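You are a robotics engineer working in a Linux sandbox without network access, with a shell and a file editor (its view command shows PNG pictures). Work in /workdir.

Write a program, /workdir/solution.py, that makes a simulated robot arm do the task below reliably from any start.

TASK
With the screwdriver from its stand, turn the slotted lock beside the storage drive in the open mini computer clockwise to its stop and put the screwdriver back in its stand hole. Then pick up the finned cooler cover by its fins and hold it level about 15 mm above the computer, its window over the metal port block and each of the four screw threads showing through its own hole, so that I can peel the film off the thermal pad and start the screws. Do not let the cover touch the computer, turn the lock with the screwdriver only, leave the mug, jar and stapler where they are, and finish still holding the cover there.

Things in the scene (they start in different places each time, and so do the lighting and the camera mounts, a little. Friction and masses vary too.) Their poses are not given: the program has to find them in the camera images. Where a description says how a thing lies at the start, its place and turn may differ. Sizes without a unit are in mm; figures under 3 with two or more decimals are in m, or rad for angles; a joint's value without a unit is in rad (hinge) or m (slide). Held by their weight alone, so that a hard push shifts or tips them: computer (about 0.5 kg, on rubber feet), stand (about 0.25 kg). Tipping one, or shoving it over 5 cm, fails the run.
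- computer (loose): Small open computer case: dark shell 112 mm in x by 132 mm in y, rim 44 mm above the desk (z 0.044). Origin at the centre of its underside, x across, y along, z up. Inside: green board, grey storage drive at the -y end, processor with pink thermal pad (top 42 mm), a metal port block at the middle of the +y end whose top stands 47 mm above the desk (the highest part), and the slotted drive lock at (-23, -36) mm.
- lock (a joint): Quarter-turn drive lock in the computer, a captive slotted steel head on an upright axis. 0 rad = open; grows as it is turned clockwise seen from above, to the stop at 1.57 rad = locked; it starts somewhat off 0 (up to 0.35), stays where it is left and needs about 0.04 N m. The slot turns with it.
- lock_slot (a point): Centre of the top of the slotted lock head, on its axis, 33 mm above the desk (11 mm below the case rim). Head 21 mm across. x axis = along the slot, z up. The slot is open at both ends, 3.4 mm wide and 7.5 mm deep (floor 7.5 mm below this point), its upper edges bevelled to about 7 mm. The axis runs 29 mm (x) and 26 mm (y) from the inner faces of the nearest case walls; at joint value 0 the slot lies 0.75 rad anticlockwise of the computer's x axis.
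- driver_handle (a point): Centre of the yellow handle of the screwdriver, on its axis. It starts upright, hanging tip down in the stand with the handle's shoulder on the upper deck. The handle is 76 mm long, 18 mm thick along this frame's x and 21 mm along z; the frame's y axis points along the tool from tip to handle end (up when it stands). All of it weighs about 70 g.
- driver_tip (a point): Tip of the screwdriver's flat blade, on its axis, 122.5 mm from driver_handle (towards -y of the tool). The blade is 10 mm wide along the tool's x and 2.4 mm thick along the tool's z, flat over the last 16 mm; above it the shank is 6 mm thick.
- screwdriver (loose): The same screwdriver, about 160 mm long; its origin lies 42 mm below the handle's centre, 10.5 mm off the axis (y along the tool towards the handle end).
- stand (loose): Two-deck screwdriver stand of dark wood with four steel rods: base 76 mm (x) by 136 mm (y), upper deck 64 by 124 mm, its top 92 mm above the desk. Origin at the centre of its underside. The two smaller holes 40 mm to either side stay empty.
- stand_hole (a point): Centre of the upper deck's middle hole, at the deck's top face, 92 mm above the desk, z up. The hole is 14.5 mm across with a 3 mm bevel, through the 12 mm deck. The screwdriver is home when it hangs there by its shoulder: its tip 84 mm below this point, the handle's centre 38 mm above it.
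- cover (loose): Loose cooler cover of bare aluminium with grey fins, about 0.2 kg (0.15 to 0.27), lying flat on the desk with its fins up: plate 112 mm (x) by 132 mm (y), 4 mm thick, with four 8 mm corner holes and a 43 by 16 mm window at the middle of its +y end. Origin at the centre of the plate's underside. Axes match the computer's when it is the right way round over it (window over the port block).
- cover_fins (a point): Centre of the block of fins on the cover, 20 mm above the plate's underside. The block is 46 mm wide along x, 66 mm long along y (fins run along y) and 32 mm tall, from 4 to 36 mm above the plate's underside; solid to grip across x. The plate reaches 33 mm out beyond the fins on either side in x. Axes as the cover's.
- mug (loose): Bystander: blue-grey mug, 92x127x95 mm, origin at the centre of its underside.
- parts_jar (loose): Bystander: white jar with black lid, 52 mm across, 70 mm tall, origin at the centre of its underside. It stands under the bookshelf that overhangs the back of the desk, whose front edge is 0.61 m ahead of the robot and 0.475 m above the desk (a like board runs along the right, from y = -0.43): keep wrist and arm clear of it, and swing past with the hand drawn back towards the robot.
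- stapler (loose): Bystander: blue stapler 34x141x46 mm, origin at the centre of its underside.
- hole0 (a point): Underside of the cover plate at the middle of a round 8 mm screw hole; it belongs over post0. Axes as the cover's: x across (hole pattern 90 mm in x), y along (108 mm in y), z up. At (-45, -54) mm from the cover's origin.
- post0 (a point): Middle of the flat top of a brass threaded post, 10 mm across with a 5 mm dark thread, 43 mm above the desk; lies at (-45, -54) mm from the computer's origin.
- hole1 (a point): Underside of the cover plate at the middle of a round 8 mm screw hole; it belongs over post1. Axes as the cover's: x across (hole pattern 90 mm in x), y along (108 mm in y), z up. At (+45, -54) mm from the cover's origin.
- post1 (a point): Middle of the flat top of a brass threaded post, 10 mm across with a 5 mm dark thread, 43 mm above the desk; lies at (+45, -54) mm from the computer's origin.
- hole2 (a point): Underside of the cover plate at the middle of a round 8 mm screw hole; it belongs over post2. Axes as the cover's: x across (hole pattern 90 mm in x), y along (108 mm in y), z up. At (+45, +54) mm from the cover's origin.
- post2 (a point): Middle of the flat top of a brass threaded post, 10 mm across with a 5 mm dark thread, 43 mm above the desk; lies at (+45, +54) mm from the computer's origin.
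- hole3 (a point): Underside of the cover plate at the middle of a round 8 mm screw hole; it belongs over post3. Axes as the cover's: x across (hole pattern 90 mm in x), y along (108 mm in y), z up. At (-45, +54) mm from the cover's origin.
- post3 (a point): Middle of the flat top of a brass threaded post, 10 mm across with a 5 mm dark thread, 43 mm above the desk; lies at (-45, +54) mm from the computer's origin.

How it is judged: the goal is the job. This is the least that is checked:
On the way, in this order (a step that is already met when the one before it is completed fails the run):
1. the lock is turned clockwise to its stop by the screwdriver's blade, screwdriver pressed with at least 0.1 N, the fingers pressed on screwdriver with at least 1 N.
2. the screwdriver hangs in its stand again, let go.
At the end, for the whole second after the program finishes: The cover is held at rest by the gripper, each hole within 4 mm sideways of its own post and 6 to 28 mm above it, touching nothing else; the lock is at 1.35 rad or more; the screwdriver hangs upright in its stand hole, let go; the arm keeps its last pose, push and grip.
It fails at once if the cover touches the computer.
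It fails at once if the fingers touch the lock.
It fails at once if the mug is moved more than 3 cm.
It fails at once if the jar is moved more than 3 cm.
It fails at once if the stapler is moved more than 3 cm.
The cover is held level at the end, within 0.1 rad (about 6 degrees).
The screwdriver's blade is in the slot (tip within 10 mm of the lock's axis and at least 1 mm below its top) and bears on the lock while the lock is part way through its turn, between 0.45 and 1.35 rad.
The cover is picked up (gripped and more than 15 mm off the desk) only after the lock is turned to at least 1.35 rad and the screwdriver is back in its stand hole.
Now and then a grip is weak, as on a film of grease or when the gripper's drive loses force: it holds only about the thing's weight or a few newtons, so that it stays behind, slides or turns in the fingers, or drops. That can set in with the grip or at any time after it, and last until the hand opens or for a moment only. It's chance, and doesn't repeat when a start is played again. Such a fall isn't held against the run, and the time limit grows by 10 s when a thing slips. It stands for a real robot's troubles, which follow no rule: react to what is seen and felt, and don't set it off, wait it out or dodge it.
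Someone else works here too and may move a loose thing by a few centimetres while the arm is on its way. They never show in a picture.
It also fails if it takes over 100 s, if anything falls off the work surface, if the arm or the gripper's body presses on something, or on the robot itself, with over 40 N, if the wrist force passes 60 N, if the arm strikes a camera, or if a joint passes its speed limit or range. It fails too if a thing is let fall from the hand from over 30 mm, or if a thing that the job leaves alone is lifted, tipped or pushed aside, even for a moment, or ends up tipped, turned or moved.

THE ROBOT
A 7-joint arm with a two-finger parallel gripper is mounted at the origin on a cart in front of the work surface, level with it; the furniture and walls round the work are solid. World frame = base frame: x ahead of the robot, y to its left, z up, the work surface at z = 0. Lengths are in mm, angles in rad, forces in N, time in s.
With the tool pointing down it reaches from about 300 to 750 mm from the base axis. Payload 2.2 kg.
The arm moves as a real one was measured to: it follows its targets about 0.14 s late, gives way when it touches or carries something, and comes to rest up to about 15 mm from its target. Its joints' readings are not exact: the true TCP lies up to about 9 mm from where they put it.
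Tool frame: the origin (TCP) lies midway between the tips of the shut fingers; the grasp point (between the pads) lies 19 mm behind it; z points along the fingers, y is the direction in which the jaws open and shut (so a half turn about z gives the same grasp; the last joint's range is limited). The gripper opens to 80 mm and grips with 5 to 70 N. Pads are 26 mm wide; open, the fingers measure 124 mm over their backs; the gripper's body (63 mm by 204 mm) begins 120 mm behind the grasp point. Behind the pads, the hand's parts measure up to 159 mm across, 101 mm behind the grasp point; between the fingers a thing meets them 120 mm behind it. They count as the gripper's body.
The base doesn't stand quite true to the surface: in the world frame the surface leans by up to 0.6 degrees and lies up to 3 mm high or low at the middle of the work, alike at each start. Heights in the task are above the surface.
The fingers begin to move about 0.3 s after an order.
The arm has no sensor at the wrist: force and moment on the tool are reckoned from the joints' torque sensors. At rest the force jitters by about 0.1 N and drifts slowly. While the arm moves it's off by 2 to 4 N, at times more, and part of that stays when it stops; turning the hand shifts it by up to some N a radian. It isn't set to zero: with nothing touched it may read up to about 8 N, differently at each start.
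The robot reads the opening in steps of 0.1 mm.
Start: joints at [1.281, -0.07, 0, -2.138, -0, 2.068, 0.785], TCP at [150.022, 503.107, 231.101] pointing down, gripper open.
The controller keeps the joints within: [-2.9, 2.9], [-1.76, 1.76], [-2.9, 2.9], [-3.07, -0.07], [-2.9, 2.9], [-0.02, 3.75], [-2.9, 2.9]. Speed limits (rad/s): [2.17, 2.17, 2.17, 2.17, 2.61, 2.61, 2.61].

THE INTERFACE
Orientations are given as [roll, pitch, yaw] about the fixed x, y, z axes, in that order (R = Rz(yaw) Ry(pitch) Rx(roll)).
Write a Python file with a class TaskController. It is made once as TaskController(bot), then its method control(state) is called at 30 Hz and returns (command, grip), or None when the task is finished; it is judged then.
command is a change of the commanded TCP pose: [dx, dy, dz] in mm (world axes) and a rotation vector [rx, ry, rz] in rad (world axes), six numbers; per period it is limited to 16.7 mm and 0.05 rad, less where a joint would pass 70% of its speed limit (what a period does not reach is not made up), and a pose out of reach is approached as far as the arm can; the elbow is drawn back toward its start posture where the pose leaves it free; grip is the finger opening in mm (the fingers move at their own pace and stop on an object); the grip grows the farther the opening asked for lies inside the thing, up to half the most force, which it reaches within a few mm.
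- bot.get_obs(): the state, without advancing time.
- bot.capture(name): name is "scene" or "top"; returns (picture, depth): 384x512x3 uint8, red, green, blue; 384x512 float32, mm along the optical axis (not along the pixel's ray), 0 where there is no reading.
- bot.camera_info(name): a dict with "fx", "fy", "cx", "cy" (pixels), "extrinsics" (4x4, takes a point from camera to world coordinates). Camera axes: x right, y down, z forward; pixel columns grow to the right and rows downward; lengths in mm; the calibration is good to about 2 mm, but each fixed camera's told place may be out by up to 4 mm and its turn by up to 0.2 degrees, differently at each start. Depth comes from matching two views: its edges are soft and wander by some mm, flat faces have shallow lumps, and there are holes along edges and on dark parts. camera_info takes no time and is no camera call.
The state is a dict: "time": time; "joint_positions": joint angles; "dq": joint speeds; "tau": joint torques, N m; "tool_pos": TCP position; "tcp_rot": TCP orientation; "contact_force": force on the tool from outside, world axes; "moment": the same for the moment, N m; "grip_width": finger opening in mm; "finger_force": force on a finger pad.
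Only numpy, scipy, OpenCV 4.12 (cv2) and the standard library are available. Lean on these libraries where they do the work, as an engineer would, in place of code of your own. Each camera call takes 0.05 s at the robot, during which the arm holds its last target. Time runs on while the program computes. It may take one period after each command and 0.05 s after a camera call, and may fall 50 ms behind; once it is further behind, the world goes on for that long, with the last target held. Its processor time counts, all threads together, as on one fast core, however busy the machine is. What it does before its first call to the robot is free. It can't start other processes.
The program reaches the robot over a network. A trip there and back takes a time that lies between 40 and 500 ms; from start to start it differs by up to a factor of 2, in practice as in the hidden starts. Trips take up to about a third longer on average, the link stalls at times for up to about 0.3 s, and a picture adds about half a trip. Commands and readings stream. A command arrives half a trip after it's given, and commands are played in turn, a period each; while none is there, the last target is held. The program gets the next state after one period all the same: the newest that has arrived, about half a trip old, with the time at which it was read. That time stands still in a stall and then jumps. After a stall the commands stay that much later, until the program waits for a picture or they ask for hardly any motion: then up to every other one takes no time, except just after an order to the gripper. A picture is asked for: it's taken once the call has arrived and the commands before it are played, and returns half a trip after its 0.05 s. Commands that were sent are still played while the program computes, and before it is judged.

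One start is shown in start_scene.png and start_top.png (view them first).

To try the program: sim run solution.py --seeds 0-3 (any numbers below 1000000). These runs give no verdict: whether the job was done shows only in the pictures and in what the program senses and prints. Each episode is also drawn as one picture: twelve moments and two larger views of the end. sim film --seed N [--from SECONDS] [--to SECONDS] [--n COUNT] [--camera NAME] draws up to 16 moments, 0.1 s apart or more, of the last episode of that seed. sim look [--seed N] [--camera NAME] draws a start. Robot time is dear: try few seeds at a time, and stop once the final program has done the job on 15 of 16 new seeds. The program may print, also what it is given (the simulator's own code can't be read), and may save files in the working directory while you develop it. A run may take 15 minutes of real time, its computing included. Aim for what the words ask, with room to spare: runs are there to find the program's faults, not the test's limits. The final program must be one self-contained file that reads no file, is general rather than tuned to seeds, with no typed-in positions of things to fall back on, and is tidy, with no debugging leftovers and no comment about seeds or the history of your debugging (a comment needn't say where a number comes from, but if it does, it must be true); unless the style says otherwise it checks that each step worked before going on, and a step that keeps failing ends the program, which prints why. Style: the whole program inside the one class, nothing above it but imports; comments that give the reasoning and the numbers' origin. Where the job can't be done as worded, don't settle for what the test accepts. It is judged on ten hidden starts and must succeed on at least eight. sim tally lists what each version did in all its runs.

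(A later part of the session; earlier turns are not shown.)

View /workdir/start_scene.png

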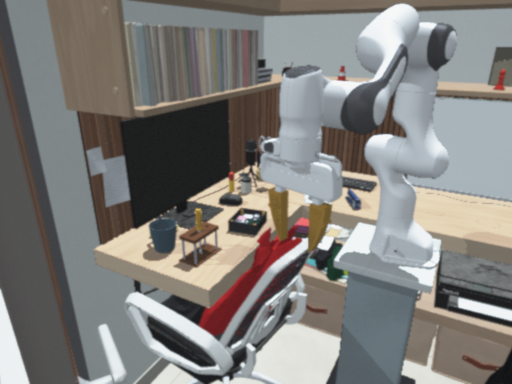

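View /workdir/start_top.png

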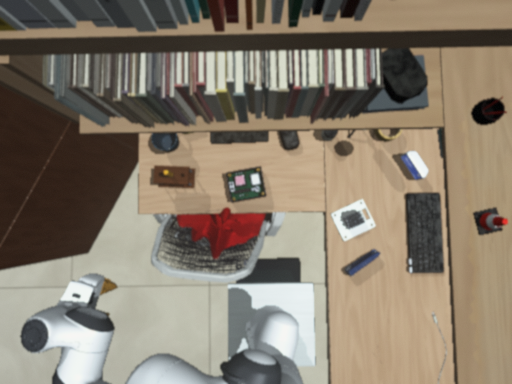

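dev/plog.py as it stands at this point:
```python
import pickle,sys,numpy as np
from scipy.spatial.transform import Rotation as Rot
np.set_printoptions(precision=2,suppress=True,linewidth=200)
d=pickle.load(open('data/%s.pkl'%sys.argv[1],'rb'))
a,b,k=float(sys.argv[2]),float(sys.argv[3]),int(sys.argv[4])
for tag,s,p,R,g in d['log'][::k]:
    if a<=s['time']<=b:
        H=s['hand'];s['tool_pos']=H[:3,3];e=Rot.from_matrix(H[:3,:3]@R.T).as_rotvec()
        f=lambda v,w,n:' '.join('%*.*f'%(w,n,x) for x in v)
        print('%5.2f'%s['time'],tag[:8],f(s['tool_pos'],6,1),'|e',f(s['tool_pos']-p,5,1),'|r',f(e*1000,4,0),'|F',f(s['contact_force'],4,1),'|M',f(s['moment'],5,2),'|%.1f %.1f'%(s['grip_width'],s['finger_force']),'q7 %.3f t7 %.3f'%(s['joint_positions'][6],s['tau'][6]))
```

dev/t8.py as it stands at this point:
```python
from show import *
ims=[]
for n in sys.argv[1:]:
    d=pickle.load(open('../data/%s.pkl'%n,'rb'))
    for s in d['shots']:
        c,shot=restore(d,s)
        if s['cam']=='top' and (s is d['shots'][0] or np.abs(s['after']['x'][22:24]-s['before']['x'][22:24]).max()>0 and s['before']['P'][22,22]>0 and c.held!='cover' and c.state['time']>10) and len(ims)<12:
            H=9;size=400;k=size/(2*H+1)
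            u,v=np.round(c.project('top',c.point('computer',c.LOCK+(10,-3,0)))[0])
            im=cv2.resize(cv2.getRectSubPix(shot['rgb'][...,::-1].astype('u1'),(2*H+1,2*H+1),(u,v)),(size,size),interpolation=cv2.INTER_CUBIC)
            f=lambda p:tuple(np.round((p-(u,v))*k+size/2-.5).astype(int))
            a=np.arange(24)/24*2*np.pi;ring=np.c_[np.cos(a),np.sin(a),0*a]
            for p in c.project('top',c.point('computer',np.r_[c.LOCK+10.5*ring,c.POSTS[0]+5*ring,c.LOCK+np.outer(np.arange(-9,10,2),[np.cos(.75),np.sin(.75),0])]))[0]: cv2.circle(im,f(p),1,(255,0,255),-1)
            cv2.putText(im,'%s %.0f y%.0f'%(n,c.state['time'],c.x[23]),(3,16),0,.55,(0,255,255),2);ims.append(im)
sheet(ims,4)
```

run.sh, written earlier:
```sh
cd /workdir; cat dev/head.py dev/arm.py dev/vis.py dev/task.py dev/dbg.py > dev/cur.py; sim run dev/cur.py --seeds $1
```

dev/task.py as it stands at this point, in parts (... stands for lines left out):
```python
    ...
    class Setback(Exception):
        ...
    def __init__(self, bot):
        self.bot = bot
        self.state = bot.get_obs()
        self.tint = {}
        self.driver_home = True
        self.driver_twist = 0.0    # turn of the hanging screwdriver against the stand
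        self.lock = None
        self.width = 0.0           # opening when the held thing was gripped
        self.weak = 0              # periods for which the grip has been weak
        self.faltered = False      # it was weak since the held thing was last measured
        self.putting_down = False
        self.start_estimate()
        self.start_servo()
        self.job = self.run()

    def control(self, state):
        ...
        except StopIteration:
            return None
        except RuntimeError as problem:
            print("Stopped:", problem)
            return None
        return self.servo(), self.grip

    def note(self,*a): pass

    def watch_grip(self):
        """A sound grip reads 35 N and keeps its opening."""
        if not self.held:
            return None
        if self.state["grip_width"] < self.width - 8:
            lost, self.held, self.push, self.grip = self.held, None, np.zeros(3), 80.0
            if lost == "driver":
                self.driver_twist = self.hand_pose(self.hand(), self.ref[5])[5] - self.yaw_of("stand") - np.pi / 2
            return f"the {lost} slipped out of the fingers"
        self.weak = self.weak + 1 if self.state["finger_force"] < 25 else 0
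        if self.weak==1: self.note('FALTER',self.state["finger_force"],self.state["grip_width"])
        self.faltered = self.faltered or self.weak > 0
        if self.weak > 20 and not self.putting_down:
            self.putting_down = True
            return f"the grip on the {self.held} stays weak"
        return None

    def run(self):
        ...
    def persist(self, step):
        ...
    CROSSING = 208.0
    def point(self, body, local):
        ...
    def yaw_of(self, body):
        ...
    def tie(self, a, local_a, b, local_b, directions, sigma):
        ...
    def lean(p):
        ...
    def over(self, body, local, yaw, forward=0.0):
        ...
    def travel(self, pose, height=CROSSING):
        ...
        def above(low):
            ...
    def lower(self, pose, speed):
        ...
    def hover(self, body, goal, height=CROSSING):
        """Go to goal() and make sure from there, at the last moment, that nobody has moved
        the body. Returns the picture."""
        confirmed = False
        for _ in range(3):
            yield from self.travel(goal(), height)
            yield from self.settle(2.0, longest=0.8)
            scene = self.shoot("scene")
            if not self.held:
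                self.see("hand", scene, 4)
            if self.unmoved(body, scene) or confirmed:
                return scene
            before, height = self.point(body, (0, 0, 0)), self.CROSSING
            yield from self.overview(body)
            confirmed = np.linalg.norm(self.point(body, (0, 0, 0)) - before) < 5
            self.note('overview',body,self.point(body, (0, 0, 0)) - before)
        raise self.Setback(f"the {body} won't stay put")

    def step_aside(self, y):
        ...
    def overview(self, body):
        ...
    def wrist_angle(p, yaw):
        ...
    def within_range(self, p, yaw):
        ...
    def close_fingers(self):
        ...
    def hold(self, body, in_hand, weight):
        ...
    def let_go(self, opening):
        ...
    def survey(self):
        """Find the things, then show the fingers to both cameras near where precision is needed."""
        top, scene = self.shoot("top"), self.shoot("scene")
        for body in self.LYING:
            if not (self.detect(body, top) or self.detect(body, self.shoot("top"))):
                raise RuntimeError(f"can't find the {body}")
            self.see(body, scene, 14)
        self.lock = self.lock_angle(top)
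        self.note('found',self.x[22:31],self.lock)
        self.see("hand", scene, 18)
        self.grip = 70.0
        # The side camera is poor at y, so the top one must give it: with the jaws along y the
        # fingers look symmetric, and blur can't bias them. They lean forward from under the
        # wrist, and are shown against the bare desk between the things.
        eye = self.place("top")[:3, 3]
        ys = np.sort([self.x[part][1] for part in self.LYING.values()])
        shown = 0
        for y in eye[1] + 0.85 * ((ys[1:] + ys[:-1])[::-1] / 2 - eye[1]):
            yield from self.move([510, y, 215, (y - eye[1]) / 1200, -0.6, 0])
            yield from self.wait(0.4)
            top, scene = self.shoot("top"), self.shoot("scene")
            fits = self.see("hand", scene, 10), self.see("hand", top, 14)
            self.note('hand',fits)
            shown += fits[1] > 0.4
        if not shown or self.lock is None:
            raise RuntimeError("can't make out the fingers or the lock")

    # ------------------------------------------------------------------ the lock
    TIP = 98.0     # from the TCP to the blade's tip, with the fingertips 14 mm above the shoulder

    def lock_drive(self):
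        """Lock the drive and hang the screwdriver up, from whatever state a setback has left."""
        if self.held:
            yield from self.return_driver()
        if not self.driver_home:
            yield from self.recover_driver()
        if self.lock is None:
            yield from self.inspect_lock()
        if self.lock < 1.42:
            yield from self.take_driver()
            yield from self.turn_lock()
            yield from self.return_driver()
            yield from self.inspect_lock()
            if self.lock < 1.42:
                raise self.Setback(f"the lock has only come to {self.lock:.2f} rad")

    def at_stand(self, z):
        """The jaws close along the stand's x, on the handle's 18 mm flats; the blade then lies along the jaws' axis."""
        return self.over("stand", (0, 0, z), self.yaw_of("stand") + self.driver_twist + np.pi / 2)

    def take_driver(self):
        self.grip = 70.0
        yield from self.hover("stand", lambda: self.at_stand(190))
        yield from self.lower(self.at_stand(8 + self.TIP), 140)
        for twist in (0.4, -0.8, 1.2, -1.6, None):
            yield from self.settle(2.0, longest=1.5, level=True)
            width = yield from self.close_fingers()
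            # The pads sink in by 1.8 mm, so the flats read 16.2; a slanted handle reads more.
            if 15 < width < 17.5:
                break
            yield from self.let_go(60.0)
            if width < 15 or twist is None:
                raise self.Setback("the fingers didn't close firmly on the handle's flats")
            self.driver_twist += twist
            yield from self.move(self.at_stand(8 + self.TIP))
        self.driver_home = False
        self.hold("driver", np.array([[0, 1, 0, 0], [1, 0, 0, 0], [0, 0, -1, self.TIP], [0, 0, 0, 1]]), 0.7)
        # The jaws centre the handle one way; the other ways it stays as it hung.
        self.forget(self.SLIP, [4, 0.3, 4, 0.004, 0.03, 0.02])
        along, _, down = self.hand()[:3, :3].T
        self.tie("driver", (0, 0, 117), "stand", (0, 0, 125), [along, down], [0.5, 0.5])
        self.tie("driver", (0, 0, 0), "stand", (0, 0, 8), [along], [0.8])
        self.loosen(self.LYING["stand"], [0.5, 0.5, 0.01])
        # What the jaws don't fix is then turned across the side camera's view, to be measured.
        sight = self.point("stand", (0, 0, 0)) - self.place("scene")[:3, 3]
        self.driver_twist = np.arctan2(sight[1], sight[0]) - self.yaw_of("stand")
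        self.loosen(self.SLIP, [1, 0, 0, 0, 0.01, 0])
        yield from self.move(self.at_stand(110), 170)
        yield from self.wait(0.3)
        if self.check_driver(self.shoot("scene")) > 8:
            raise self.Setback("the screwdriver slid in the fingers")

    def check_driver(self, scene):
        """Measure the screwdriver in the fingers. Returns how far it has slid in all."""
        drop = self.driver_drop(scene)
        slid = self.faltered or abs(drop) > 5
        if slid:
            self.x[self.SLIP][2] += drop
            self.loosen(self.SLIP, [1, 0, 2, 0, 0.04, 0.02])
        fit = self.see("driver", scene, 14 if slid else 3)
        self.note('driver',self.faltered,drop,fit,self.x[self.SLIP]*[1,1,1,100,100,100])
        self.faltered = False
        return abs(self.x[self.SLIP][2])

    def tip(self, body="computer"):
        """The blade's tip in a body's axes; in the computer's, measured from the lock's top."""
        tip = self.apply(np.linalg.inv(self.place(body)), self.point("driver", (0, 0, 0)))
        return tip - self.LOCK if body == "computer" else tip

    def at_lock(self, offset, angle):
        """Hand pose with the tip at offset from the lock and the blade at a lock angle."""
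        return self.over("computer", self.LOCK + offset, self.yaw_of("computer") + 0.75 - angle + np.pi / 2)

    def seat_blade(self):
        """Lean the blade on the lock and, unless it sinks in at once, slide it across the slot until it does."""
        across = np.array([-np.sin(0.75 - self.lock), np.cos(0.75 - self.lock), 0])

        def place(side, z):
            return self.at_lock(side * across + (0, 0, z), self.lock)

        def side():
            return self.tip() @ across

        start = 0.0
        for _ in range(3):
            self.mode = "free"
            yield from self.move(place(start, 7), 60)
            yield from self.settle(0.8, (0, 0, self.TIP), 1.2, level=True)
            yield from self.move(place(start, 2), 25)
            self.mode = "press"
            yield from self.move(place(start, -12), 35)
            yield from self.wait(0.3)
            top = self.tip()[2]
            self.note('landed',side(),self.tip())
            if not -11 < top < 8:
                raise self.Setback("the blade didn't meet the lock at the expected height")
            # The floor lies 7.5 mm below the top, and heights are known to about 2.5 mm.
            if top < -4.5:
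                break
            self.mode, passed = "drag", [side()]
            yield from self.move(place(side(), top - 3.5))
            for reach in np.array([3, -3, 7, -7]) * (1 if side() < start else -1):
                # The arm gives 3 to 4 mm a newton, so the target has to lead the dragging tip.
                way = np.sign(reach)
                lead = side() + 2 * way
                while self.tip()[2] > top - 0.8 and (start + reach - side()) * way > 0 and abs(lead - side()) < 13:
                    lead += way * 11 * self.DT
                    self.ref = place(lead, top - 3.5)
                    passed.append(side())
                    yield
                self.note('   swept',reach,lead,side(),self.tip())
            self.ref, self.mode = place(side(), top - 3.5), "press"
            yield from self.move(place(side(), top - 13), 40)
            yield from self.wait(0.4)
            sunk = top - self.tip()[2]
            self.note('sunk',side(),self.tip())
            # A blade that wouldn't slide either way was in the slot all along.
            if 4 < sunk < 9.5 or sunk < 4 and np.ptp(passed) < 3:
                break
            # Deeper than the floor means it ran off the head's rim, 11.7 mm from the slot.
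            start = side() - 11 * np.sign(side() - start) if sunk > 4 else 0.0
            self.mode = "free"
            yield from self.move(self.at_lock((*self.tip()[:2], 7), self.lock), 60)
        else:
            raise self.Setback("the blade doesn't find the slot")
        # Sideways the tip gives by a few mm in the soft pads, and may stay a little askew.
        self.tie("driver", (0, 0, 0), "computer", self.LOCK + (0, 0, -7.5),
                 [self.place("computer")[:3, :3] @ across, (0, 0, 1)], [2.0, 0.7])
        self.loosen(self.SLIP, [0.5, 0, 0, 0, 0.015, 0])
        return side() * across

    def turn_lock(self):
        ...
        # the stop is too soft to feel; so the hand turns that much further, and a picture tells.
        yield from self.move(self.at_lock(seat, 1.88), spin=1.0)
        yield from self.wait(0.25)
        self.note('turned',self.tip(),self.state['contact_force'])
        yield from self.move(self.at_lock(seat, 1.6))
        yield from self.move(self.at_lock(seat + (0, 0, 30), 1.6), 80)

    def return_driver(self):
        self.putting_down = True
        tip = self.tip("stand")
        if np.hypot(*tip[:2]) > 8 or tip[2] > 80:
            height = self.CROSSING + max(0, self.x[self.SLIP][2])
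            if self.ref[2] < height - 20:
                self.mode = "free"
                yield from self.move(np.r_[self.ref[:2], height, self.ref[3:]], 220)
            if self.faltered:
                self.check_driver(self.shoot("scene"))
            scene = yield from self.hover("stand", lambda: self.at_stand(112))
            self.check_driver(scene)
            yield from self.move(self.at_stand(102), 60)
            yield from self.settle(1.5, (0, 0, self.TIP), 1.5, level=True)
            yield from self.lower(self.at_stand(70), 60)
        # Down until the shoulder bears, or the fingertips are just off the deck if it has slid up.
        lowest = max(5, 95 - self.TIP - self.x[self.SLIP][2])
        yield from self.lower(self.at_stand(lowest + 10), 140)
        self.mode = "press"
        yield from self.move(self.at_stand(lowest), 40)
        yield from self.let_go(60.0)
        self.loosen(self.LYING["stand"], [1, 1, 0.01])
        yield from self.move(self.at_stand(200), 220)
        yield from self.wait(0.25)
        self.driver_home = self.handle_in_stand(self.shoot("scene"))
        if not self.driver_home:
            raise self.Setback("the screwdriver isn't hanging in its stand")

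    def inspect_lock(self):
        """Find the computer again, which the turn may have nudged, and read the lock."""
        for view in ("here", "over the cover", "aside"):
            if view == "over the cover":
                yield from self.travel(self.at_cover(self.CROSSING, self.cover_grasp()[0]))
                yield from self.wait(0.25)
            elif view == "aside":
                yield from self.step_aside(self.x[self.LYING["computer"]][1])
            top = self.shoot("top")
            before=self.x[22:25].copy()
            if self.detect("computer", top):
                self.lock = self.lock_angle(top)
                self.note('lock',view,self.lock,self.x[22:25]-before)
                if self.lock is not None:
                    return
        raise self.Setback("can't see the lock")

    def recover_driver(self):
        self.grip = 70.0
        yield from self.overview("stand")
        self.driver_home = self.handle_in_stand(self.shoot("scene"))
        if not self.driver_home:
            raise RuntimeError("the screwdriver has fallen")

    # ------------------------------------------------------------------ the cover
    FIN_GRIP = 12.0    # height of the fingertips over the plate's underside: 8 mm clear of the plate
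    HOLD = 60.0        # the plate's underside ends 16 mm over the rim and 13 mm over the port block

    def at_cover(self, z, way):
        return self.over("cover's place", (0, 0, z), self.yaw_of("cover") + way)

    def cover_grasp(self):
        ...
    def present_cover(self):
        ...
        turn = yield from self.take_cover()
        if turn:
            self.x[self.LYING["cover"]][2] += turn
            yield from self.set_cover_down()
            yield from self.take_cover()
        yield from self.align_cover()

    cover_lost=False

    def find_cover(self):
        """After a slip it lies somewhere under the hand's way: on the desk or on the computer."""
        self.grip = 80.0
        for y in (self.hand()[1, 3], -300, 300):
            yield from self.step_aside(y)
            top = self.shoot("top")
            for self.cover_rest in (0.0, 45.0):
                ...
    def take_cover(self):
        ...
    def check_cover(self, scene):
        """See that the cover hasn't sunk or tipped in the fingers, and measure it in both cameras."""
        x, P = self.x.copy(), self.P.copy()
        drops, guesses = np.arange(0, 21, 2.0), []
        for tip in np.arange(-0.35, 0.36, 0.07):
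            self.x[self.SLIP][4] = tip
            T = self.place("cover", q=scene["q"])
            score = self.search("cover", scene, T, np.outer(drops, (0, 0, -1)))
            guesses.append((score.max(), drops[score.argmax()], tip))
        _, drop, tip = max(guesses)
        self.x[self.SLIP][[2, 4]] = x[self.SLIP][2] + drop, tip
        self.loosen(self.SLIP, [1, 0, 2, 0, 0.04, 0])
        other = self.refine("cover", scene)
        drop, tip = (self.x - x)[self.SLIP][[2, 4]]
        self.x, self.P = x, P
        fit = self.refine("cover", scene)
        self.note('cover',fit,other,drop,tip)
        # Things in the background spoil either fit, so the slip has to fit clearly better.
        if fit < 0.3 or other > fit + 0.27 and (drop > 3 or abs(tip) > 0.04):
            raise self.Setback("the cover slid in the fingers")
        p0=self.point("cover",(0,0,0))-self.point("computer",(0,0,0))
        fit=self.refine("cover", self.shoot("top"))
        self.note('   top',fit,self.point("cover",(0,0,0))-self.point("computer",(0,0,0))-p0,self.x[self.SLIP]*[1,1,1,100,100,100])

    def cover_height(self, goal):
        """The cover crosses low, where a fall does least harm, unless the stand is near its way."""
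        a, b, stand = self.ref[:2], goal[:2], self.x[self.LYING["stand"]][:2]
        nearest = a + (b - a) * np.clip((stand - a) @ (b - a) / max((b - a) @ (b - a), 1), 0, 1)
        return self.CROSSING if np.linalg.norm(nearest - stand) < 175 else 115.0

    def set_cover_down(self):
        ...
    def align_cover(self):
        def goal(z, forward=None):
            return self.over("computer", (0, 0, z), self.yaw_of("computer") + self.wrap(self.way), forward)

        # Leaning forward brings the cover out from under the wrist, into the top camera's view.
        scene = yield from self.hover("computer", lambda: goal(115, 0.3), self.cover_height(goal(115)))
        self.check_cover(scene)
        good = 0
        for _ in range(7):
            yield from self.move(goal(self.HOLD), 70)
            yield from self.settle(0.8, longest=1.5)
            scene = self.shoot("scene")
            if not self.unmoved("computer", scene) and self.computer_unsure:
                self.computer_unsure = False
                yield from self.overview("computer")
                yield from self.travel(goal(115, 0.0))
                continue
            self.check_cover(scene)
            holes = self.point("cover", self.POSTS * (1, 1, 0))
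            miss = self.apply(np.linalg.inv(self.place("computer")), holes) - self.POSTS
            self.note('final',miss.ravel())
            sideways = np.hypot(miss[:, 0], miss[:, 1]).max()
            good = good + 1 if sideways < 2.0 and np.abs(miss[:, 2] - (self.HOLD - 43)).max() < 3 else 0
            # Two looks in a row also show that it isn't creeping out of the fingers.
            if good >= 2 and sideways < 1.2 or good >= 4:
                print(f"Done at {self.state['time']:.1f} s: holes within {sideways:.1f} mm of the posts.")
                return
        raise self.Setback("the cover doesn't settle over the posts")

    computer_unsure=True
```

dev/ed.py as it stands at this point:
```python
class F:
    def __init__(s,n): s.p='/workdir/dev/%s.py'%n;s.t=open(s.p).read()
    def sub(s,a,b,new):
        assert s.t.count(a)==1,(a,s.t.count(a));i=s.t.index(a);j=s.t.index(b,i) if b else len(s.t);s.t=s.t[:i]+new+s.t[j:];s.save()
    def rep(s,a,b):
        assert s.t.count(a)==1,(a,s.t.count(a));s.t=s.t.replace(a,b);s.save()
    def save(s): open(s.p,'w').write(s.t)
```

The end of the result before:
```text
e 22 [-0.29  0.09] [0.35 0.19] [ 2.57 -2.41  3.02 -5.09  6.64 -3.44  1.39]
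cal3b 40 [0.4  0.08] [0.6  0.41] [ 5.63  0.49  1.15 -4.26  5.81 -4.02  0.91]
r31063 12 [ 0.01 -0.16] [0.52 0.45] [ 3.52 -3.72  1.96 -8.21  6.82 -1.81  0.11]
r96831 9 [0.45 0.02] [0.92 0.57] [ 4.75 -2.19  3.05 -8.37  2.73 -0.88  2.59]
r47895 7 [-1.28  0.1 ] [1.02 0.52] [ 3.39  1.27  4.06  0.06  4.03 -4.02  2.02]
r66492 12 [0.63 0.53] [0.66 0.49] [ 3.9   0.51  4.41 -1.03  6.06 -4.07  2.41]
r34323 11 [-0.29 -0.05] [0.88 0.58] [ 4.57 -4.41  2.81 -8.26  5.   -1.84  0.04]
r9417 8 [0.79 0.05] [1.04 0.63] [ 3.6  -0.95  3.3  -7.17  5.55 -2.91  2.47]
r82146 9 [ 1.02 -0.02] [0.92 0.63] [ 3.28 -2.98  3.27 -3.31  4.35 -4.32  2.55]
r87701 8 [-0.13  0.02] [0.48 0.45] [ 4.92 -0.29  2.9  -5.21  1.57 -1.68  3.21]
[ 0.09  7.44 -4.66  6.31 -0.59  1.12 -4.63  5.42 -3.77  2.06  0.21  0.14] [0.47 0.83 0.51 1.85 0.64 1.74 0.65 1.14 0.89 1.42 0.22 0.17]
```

```bash
cd /workdir; for a in "r82146 25.8 27.9" "r9417 22.5 24.6" "r34323 23.4 25.5"; do python3 dev/plog.py $a 4 | cut -d'|' -f1,5,6; echo; done; cd dev; python3 t8.py r82146 r9417 r34323 r87701
```

View /workdir/pics/a.png

```text
25.86 press  510.5 -387.5  126.3 |M  0.51  0.16  0.27 |16.2 35.0 q7 -1.247 t7 0.584
25.98 press  510.4 -387.6  126.3 |M  0.28  0.34 -0.13 |16.2 35.0 q7 -1.141 t7 0.230
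26.12 press  510.2 -387.7  126.3 |M  0.58  0.14  0.25 |16.2 35.0 q7 -1.014 t7 0.560
26.27 press  510.0 -387.8  126.3 |M  0.22 -0.02  0.25 |16.2 35.0 q7 -0.907 t7 0.559
26.40 press  509.9 -387.8  126.3 |M  0.25  0.01  0.23 |16.2 35.0 q7 -0.818 t7 0.516
26.53 press  509.7 -387.9  126.3 |M  0.23 -0.04  0.21 |16.2 35.0 q7 -0.742 t7 0.549
26.66 press  509.5 -388.1  126.2 |M  0.47 -0.23  0.39 |16.2 35.0 q7 -0.687 t7 0.698
26.79 press  509.2 -388.4  126.2 |M  0.44 -0.28  0.41 |16.2 35.0 q7 -0.642 t7 0.732
26.93 press  509.2 -388.4  126.3 |M  0.41 -0.02  0.18 |16.3 35.0 q7 -0.606 t7 0.505
27.06 press  509.2 -388.4  126.2 |M  0.26 -0.04  0.29 |16.3 35.0 q7 -0.583 t7 0.689
27.19 press  509.2 -388.4  126.2 |M  0.24 -0.19  0.54 |16.3 35.0 q7 -0.569 t7 0.876
27.31 press  509.2 -388.4  126.2 |M  0.11 -0.31  0.60 |16.3 35.0 q7 -0.561 t7 0.977
27.47 press  509.2 -388.3  126.2 |M  0.07 -0.25  0.52 |16.3 35.0 q7 -0.555 t7 0.915
27.58 press  509.3 -388.2  126.2 |M  0.11 -0.21  0.55 |16.3 35.0 q7 -0.552 t7 0.968
27.72 press  509.3 -388.1  126.2 |M  0.27 -0.13  0.35 |16.3 35.0 q7 -0.551 t7 -0.220
27.86 press  509.9 -387.6  126.2 |M  0.21 -0.20  0.43 |16.2 35.0 q7 -0.634 t7 0.026

22.61 press  484.1    9.5  122.6 |M -0.31  0.27  0.10 |16.2 35.0 q7 -0.246 t7 0.442
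22.73 press  484.2    9.4  122.6 |M -0.42 -0.34  0.20 |16.2 35.0 q7 -0.154 t7 0.534
22.90 press  484.4    9.2  122.6 |M -0.81 -0.45  0.39 |16.2 35.0 q7 -0.047 t7 0.758
23.02 press  484.5    9.0  122.6 |M -0.46 -0.30  0.15 |16.2 35.0 q7 0.015 t7 0.466
23.17 press  484.6    8.9  122.6 |M -0.96 -0.28  0.44 |16.2 35.0 q7 0.079 t7 0.803
23.30 press  484.7    8.8  122.6 |M -0.55  0.13  0.26 |16.2 35.0 q7 0.121 t7 0.669
23.43 press  484.7    8.8  122.6 |M -0.66 -0.23  0.26 |16.3 35.0 q7 0.150 t7 0.636
23.57 press  484.7    8.8  122.6 |M -0.73 -0.52  0.27 |16.3 35.0 q7 0.172 t7 0.626
23.68 press  484.8    8.8  122.6 |M -1.05 -0.20  0.51 |16.3 35.0 q7 0.182 t7 0.923
23.83 press  484.8    9.1  122.6 |M -1.95 -0.72  0.74 |16.3 35.0 q7 0.189 t7 1.144
23.96 press  484.9    9.6  122.6 |M -2.29 -0.65  0.67 |16.4 35.0 q7 0.191 t7 1.081
24.10 press  485.0    9.8  122.6 |M -2.32 -0.58  0.69 |16.4 35.0 q7 0.191 t7 1.126
24.23 press  485.0    9.8  122.6 |M -2.04 -0.63  0.46 |16.4 35.0 q7 0.186 t7 -0.212
24.36 press  484.8    9.5  122.5 |M -0.86 -0.51  0.24 |16.3 35.0 q7 0.088 t7 -0.139
24.48 press  484.8    9.5  122.5 |M -0.66 -0.35  0.33 |16.2 35.0 q7 -0.017 t7 0.146

23.50 press  473.7   85.4  121.8 |M  0.09  0.45 -0.11 |16.2 35.0 q7 0.226 t7 0.209
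23.63 press  473.8   85.3  121.8 |M  0.28  0.48 -0.17 |16.2 35.0 q7 0.333 t7 0.172
23.77 press  473.9   85.1  121.8 |M  0.09  0.47 -0.14 |16.2 35.0 q7 0.434 t7 0.161
23.91 press  473.9   85.0  121.8 |M  0.45  0.76 -0.30 |16.2 35.0 q7 0.515 t7 0.081
24.04 press  474.0   84.9  121.8 |M  0.25  0.37 -0.14 |16.2 35.0 q7 0.581 t7 0.207
24.18 press  474.0   84.9  121.8 |M  0.27  0.56 -0.19 |16.2 35.0 q7 0.633 t7 0.169
24.31 press  474.0   84.9  121.8 |M  0.59  0.46 -0.19 |16.3 35.0 q7 0.671 t7 0.185
24.45 press  474.1   85.0  121.9 |M  0.34  0.54 -0.20 |16.3 35.0 q7 0.697 t7 0.119
24.58 press  474.0   85.2  121.8 |M  0.23  0.46 -0.16 |16.3 35.0 q7 0.711 t7 0.207
24.71 press  474.0   85.1  121.8 |M  0.26  0.31 -0.15 |16.3 35.0 q7 0.718 t7 0.227
24.85 press  474.1   85.1  121.9 |M  0.29  0.28 -0.15 |16.3 35.0 q7 0.719 t7 -0.240
24.98 press  474.1   85.2  121.9 |M  0.36  0.33 -0.16 |16.3 35.0 q7 0.719 t7 -0.145
25.10 press  474.2   85.2  121.8 |M  0.15  0.28 -0.19 |16.3 35.0 q7 0.718 t7 -0.808
25.24 press  474.1   85.3  121.9 |M  0.27  0.57 -0.26 |16.3 35.0 q7 0.632 t7 -0.696
25.37 press  474.1   85.4  121.8 |M  0.32  0.68 -0.22 |16.2 35.0 q7 0.518 t7 -0.424
```

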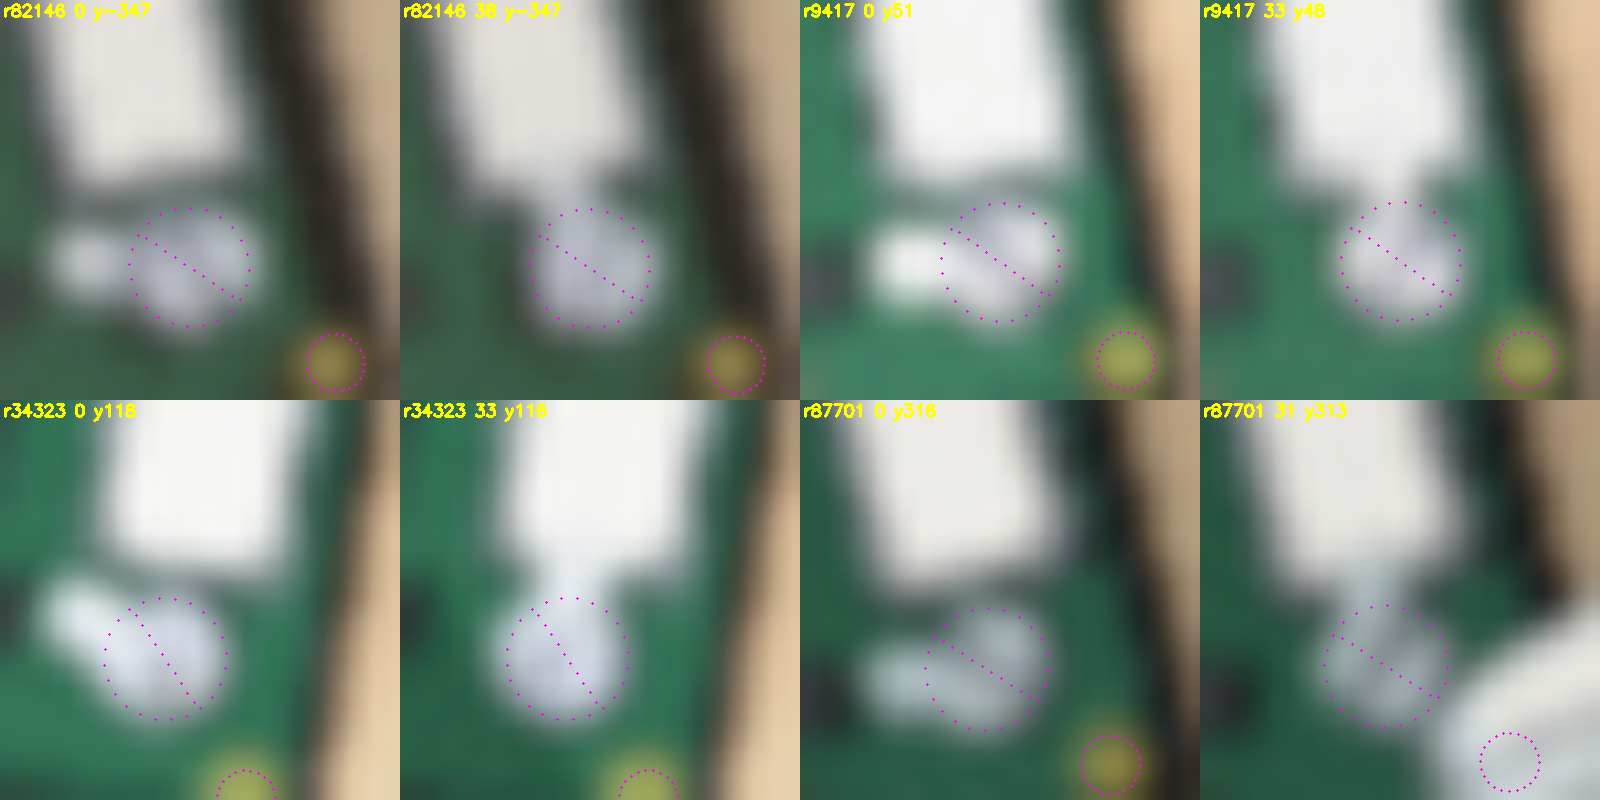

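```bash
cd /workdir/dev; cp task.py task_v2.txt; python3 - <<'E'
from ed import F
a,v,t=F('arm'),F('vis'),F('task')
t.sub('''        self.weak = 0              # periods''','''        self.start_estimate()''','''        self.weak = 0              # periods for which the grip has been weak
        self.faltered = False      # it was weak since the screwdriver was last measured
        self.put_down = False      # the held thing is to go back to its place
        self.cover_lost = False    # if the hand is empty, the cover must be sought
        self.way = 0.0             # the hand's yaw against the cover
''')
t.t=t.t.replace("putting_down","put_down");t.save()
t.rep("    def note(self,*a): pass\n\n","")
t.rep("        if self.weak==1: self.note(","        if self.weak == 1: self.note(")
t.rep('''        if not shown or self.lock is None:
            raise RuntimeError("can't make out the fingers or the lock")''','''        if not shown:
            raise RuntimeError("can't make out the fingers")''')
t.sub('''    def lock_drive(self):''','''    def at_stand''','''    def lock_drive(self):
        """Lock the drive and hang the screwdriver up, from whatever state a setback has left."""
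        if self.held and (self.put_down or self.lock is None):
            yield from self.return_driver()
        if not (self.held or self.driver_home):
            yield from self.find_driver()
        if self.lock is None:
            yield from self.inspect_lock()
        if self.lock < self.LOCKED:
            if not self.held:
                yield from self.take_driver()
            yield from self.turn_lock()
            yield from self.return_driver()
            yield from self.inspect_lock()
            if self.lock < self.LOCKED:
                raise self.Setback(f"the lock has only come to {self.lock:.2f} rad")

''')
t.rep('''above the shoulder

''','''above the shoulder
    LOCKED = 1.43  # the top camera reads the stop, 1.57, to about 0.1

''')
t.rep('''        if self.check_driver(self.shoot("scene")) > 8:
            raise self.Setback("the screwdriver slid in the fingers")
''','''        self.check_driver(self.shoot("scene"), 8)
''')
t.sub('''    def check_driver''','''    def tip(self''','''    def check_driver(self, scene, allowed=np.inf):
        """Measure the screwdriver in the fingers; if it has slid more than allowed, it must be gripped anew."""
        drop = self.driver_drop(scene)
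        # The shoulder is only seen to a pixel, 4 mm.
        slid = self.faltered or abs(drop) > 5
        if slid:
            self.x[self.SLIP][2] += drop
            self.loosen(self.SLIP, [1, 0, 2, 0, 0.04, 0.02])
        fit = self.see("driver", scene, 14 if slid else 3) #dbg self.see("driver", scene, 14 if slid else 3)
        self.note('driver',self.faltered,drop,fit,self.x[self.SLIP]*[1,1,1,100,100,100])
        self.faltered = False
        if abs(self.x[self.SLIP][2]) > allowed:
            self.put_down = True
            raise self.Setback("the screwdriver slid in the fingers")

''')
t.sub('''    def seat_blade''','''    def return_driver''','''    def at_slot(self, side, z):
        """Hand pose with the blade along the slot, side mm across it and z mm above the lock."""
        return self.at_lock(side * self.across() + (0, 0, z), self.lock)

    def across(self):
        return np.array([-np.sin(0.75 - self.lock), np.cos(0.75 - self.lock), 0])

    def side(self):
        return self.tip() @ self.across()

    def press_blade(self, side, z):
        """Lean the blade on whatever is above z; returns the height at which it comes to rest."""
        self.mode = "press"
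        yield from self.move(self.at_slot(side, z), 38)
        yield from self.wait(0.3)
        for _ in range(round(0.7 / self.DT)):
            if abs(self.kinematics(self.state["joint_positions"])[1][2] @ self.state["dq"]) < 3:
                break
            yield
        self.note('pressed',self.side(),self.tip())
        return self.tip()[2]

    def slide_blade(self, start, top):
        """Drag the blade lightly to and fro, ever further from start, until it begins to sink.
        Returns how far it could be moved."""
        self.mode, passed = "drag", [self.side()]
        yield from self.move(self.at_slot(self.side(), top - 3.5))
        for reach in (-3, 3, -7, 7):
            # The arm gives 3 to 4 mm a newton, so the target has to lead the dragging tip.
            way = np.sign(reach)
            lead = self.side() + 2 * way
            while (self.tip()[2] > top - 0.8 and (start + reach - self.side()) * way > 0
                   and abs(lead - self.side()) < 13):
                lead += way * 11 * self.DT
                self.ref = self.at_slot(lead, top - 3.5)
                passed.append(self.side())
                yield
            self.note('   swept',reach,lead,self.side(),self.tip())
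        self.ref = self.at_slot(self.side(), top - 3.5)
        return np.ptp(passed)

    def seat_blade(self):
        """Sink the blade to the slot's floor. The bevel catches it within 2 mm, which is also
        about the cameras' error, so it often has to feel for the slot."""
        start = -1.0     # on average the slot is found this far from where it is seen
        for _ in range(3):
            self.mode = "free"
            yield from self.move(self.at_slot(start, 7), 60)
            yield from self.settle(0.8, (0, 0, self.TIP), 1.2, level=True)
            yield from self.move(self.at_slot(start, 2), 25)
            top = yield from self.press_blade(start, -12)
            if not -11 < top < 8:
                raise self.Setback("the blade didn't meet the lock at the expected height")
            # The floor lies 7.5 mm below the top, and heights are known to about 2.5 mm.
            if top < -4.5:
                return
            travel = yield from self.slide_blade(start, top)
            sunk = top - (yield from self.press_blade(self.side(), top - 13))
            # A blade that wouldn't slide either way was in the slot all along.
            if 4 < sunk < 9.5 or sunk <= 4 and travel < 3:
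                return
            # Deeper than the floor means it ran off the head's rim, 11 mm from the slot.
            start = self.side() - 11 * np.sign(self.side() - start) if sunk > 4 else 0.0
            self.mode = "free"
            yield from self.move(self.at_lock((*self.tip()[:2], 7), self.lock), 60)
        self.put_down = True
        raise self.Setback("the blade doesn't find the slot")

    def turn_lock(self):
        scene = yield from self.hover("computer", lambda: self.at_slot(0, 28))
        self.check_driver(scene, 15)
        yield from self.seat_blade()
        # Sideways the tip gives by a few mm in the soft pads, and may stay a little askew.
        self.tie("driver", (0, 0, 0), "computer", self.LOCK + (0, 0, -7.5),
                 [self.place("computer")[:3, :3] @ self.across(), (0, 0, 1)], [2.0, 0.7])
        self.loosen(self.SLIP, [0.5, 0, 0, 0, 0.015, 0])
        seat, self.lock = self.side() * self.across() + (0, 0, -12), None
        # Play in the slot and the pads makes the lock lag the hand by about 0.3 rad. The last
        # part goes slowly, until the moment rises clear of its noise (0.15 N m) at the stop.
        moments = []
        for _ in self.move(self.at_lock(seat, 1.72), spin=1.0):
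            yield
            moments.append(self.state["moment"][2])
        turning = np.median(moments[len(moments) // 2:])
        for angle in np.arange(1.72, 2.1, 0.2 * self.DT):
            self.ref = self.at_lock(seat, angle)
            yield
            moments.append(self.state["moment"][2])
            if np.mean(moments[-4:]) > turning + 0.25:
                break
        self.note('turned',angle,self.tip(),np.array(moments[-40::3])-turning)
        yield from self.move(self.at_lock(seat, 1.65))
        yield from self.move(self.at_lock(seat + (0, 0, 30), 1.65), 80)

''')
t.sub('''        # Down until the shoulder bears''','''        yield from self.let_go(60.0)
        self.loosen(self.LYING["stand"], [1, 1''','''        # The shoulder bears with the tip at 8 mm. Press on by 3, and by half of any slide in case
        # that was misjudged; if it has slid up, stop with the fingertips just off the deck.
        slide = self.x[self.SLIP][2]
        lowest = max(5 - max(slide, 0) / 2, 95 - self.TIP - slide)
        yield from self.lower(self.at_stand(max(lowest, 5) + 10), 140)
        self.mode = "press"
        yield from self.move(self.at_stand(lowest), 40)
''')
t.rep("            before=self.x[22:25].copy()\n","            before=self.x[22:25].copy() #dbg\n")
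t.sub('''    def recover_driver''','''    # ------------------------------------------------------------------ the cover''','''    def find_driver(self):
        """After a slip it mostly still hangs in the stand."""
        self.grip = 70.0
        yield from self.overview("stand")
        self.driver_home = self.handle_in_stand(self.shoot("scene"))
        if not self.driver_home:
            raise RuntimeError("the screwdriver has fallen, and this program can't stand it up again")

''')
t.rep("    cover_lost=False\n\n","")
t.rep("\n    computer_unsure=True\n","")
t.rep("else 115.0","else 130.0")
t.rep('''"""The cover crosses low, where a fall does least harm, unless the stand is near its way."""''','''"""The cover crosses just above the mug, since a low fall does least harm, unless the stand is near its way."""''')
t.rep("        good = 0\n        for _ in range(7)","        good, sought = 0, False\n        for _ in range(7)")
t.rep('''scene) and self.computer_unsure:
                self.computer_unsure = False''','''scene) and not sought:
                good, sought = 0, True''')
t.rep('''        p0=self.point("cover",(0,0,0))-self.point("computer",(0,0,0))
        fit=self.refine("cover", self.shoot("top"))
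''','''        p0=self.point("cover",(0,0,0))-self.point("computer",(0,0,0)) #dbg
        fit=self.refine("cover", self.shoot("top")) #dbg self.refine("cover", self.shoot("top"))
''')
t.rep('''            fits = self.see("hand", scene, 10), self.see("hand", top, 14)
            self.note('hand',fits)
            shown += fits[1] > 0.4
''','''            self.see("hand", scene, 10)
            shown += self.see("hand", top, 14) > 0.4
''')
t.rep('''            self.note('overview',body''','''            self.note('overview',body''')
E
cat > build.py <<'E'
import re
out=[]
for f in('head','arm','vis','task'):
    for l in open('/workdir/dev/%s.py'%f):
        if 'self.note(' in l: continue
        m=re.match(r'(\s*).*#dbg ?(.*)',l)
        if m:
            if m[2]: out.append(m[1]+m[2]+'\n')
            continue
        out.append(l)
    if f!='head' and out[-1].strip(): out.append('\n')
open('/workdir/solution.py','w').write(''.join(out).rstrip()+'\n')
E
python3 build.py; cd ..; bash dev/run.sh 4,8,9,10,11 | grep -v "unmoved\|   top"
```

```text
seed 4: ran (55.67 s, 0.65 s of it while the program computed)
  peaks (forces smoothed over 0.04 s; joint_speed as a share of its limit): {'wrist_N': 7.6, 'joint_speed': 0.51}
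  printed:
      0.5 found [ 500.94  115.68   -0.19  550.1   277.62   -0.16  399.14 -299.37    1.88] 0.301
     12.7 closed 16.16
     14.3 driver False -1.5 1.0 [ 1.36  0.   -0.16 -0.    0.57 -0.  ]
     17.4 driver False -1.5 1.0 [ 1.56 -0.07 -0.09  0.04  0.69 -0.01]
     20.5 pressed -1.257 [ 0.85 -0.99 -8.67]
     25.0 turned 2.1 [ 2.21 -1.27 -7.85] [-0.06 -0.06 -0.07 -0.08 -0.02 -0.01  0.01 -0.08  0.01  0.07  0.04  0.05  0.06  0.05]
     28.5 driver False 0.5 1.0 [ 1.52 -0.05 -0.67  0.02  0.97 -0.01]
     33.5 lock here 1.497 [-0.04 -0.16 -0.  ]
     40.9 closed 43.935
     42.2 cover 1.0 1.0 1.122 0.013
     48.2 cover 1.0 1.0 0.008 -0.001
     51.9 cover 0.781 0.781 0.39 -0.021
     52.2 final [ 0.75  1.05 15.91  0.75  0.53 15.99  1.37  0.52 16.21  1.37  1.05 16.13]
     53.9 cover 0.781 0.781 1.092 -0.017
     54.2 final [ 0.6   0.55 16.94  0.6   0.36 17.01  0.83  0.36 17.15  0.83  0.55 17.08]
    Done at 54.2 s: holes within 1.0 mm of the posts.
    LOG r34323
seed 8: ran (59.02 s, 0.62 s of it while the program computed)
  peaks (forces smoothed over 0.04 s; joint_speed as a share of its limit): {'wrist_N': 5.85, 'joint_speed': 0.52}; upsets: ['computer was moved 16 mm at 15.8 s']
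  printed:
      0.4 found [ 514.4  -230.82   -0.09  478.86   -0.69    0.04  518.5   309.72   -0.18] -0.017
     10.9 closed 16.16
     13.1 driver False 0.5 0.727 [-0.47 -0.   -0.54 -0.    0.08 -0.  ]
     19.3 overview computer [ 9.28 12.87  0.11]
     22.3 driver False 2.5 0.545 [-0.69  0.03 -0.53 -0.04 -0.05 -0.  ]
     24.8 pressed -2.115 [ 1.45 -1.54 -6.2 ]
     29.7 turned 2.1 [ 1.79 -1.83 -6.7 ] [ 0.01 -0.12 -0.09 -0.09 -0.04 -0.08 -0.03  0.05  0.06 -0.01  0.01  0.1   0.17 -0.03]
     33.8 driver False 0.5 0.818 [-0.96  0.04 -0.34 -0.05  0.08 -0.  ]
     39.3 lock here 1.448 [0.02 0.02 0.  ]
     45.3 closed 43.935
     46.5 cover 1.0 1.0 0.056 0.009
     52.4 cover 0.808 0.808 -0.192 -0.005
     55.9 cover 0.684 0.737 0.674 -0.005
     56.2 final [ 0.39  0.69 16.8   0.39  0.81 16.78  0.25  0.81 16.91  0.25  0.69 16.93]
     57.2 cover 0.722 0.765 0.775 -0.008
     57.5 final [ 0.46  0.53 16.68  0.46  0.62 16.68  0.35  0.62 16.73  0.35  0.53 16.73]
    Done at 57.5 s: holes within 0.8 mm of the posts.
    LOG r87663
seed 9: ran (56.67 s, 0.63 s of it while the program computed)
  peaks (forces smoothed over 0.04 s; joint_speed as a share of its limit): {'wrist_N': 4.96, 'joint_speed': 0.51}; upsets: ['computer was moved 22 mm at 14.3 s']
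  printed:
      0.3 found [ 444.62 -303.98    0.14  551.19   92.49   -0.26  526.09  288.22    1.32] 0.156
     10.1 closed 16.16
     11.6 driver False -1.5 0.0 [-0.46 -0.   -0.3   0.   -0.04 -0.  ]
     17.7 overview computer [-18.6  -10.65  -0.  ]
     20.7 driver False 0.5 0.0 [-0.5  -0.   -0.25 -0.   -0.01 -0.  ]
     23.2 pressed -2.284 [ 1.06 -2.04 -7.04]
     27.2 turned 1.967 [ 0.58 -2.   -7.13] [0.15 0.07 0.07 0.06 0.01 0.04 0.12 0.2  0.05 0.12 0.19 0.21 0.21 0.27]
     32.0 driver False -2.5 0.727 [-2.49  0.    0.16 -0.   -2.56 -0.02]
     38.0 lock here 1.544 [-0.04  0.09 -0.  ]
     43.5 closed 43.935
     44.7 cover 1.0 1.0 -0.035 0.02
     50.8 cover 0.522 0.44 4.509 0.047
     54.1 cover 0.818 0.818 -0.792 -0.006
     54.4 final [ 0.75  0.57 17.43  0.75  0.56 17.46  0.76  0.56 17.51  0.76  0.57 17.48]
     55.0 cover 0.818 0.818 -0.633 -0.009
     55.3 final [ 0.2   0.65 16.56  0.2   0.56 16.51  0.32  0.56 16.78  0.32  0.65 16.83]
    Done at 55.3 s: holes within 0.7 mm of the posts.
    LOG r89854
seed 10: ran (54.38 s, 0.54 s of it while the program computed)
  peaks (forces smoothed over 0.04 s; joint_speed as a share of its limit): {'wrist_N': 5.42, 'joint_speed': 0.57}
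  printed:
      0.3 found [ 495.03  393.51    0.22  494.57 -255.81   -0.26  509.49  118.72    1.46] 0.321
     11.0 closed 16.16
     12.8 driver False -2.5 0.364 [ 0.06 -0.   -0.19 -0.   -0.01  0.  ]
     17.0 driver False -1.5 1.0 [-0.14  0.06 -0.14 -0.06 -0.1  -0.01]
     20.2 pressed -1.307 [ 0.69 -1.12 -8.15]
     24.6 turned 2.1 [ 1.63 -1.25 -7.75] [-0.13 -0.17 -0.15  0.02  0.25  0.22 -0.03 -0.26  0.08  0.05  0.19  0.    0.13 -0.14]
     30.2 driver False -1.5 0.364 [-0.33  0.07 -0.4  -0.07  0.1  -0.01]
     35.2 lock here 1.584 [-0.21 -0.19 -0.01]
     42.8 closed 43.935
     44.0 cover 1.0 1.0 0.089 -0.004
     47.6 cover 0.976 0.976 0.255 -0.016
     51.0 cover 0.975 0.976 0.553 -0.005
     51.4 final [ 1.28  0.97 16.81  1.28  0.87 16.52  1.4   0.87 16.73  1.4   0.97 17.02]
     52.8 cover 1.0 1.0 0.75 -0.007
     53.0 final [-0.12  0.71 16.95 -0.12  0.68 16.73 -0.08  0.68 16.78 -0.08  0.71 17.01]
    Done at 53.0 s: holes within 0.7 mm of the posts.
    LOG r42801
seed 11: ran (55.37 s, 0.53 s of it while the program computed)
  peaks (forces smoothed over 0.04 s; joint_speed as a share of its limit): {'wrist_N': 5.94, 'joint_speed': 0.52}
  printed:
      0.3 found [ 497.03 -241.7     0.08  510.84  298.42    0.06  515.08  -20.02   -3.15] 0.167
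     11.5 closed 16.16
     13.2 driver False -1.5 0.909 [ 1.25  0.   -0.12 -0.    0.53 -0.  ]
     17.4 driver False -1.5 1.0 [ 1.08  0.03 -0.02 -0.07  0.36 -0.  ]
     20.5 pressed -1.131 [ 0.67 -0.91 -7.06]
     25.2 turned 2.1 [ 2.39 -1.56 -7.39] [0.05 0.08 0.13 0.14 0.15 0.16 0.19 0.16 0.23 0.18 0.18 0.18 0.15 0.13]
     30.6 driver False -0.5 0.909 [ 0.9   0.03  0.19 -0.07 -0.48 -0.  ]
     35.9 lock here 1.432 [ 0.02  0.12 -0.  ]
     41.6 closed 43.935
     42.8 cover 0.966 1.0 0.067 0.006
     48.2 cover 0.875 0.84 3.312 -0.015
     51.5 cover 0.958 0.958 1.142 -0.001
     51.7 final [ 0.87 -0.96 17.11  0.87 -0.75 16.87  0.62 -0.75 16.53  0.62 -0.96 16.77]
     53.5 cover 0.958 0.958 1.244 -0.006
     54.0 final [ 0.02 -0.26 16.9   0.02 -0.28 16.78  0.04 -0.28 16.71  0.04 -0.26 16.83]
    Done at 54.0 s: holes within 0.3 mm of the posts.
    LOG r81254
seed 4 drawn, picture: /workdir/pics/film_56_4.png
seed 8 drawn, picture: /workdir/pics/film_56_8.png
seed 9 drawn, picture: /workdir/pics/film_56_9.png
seed 10 drawn, picture: /workdir/pics/film_56_10.png
seed 11 drawn, picture: /workdir/pics/film_56_11.png
5 run
```

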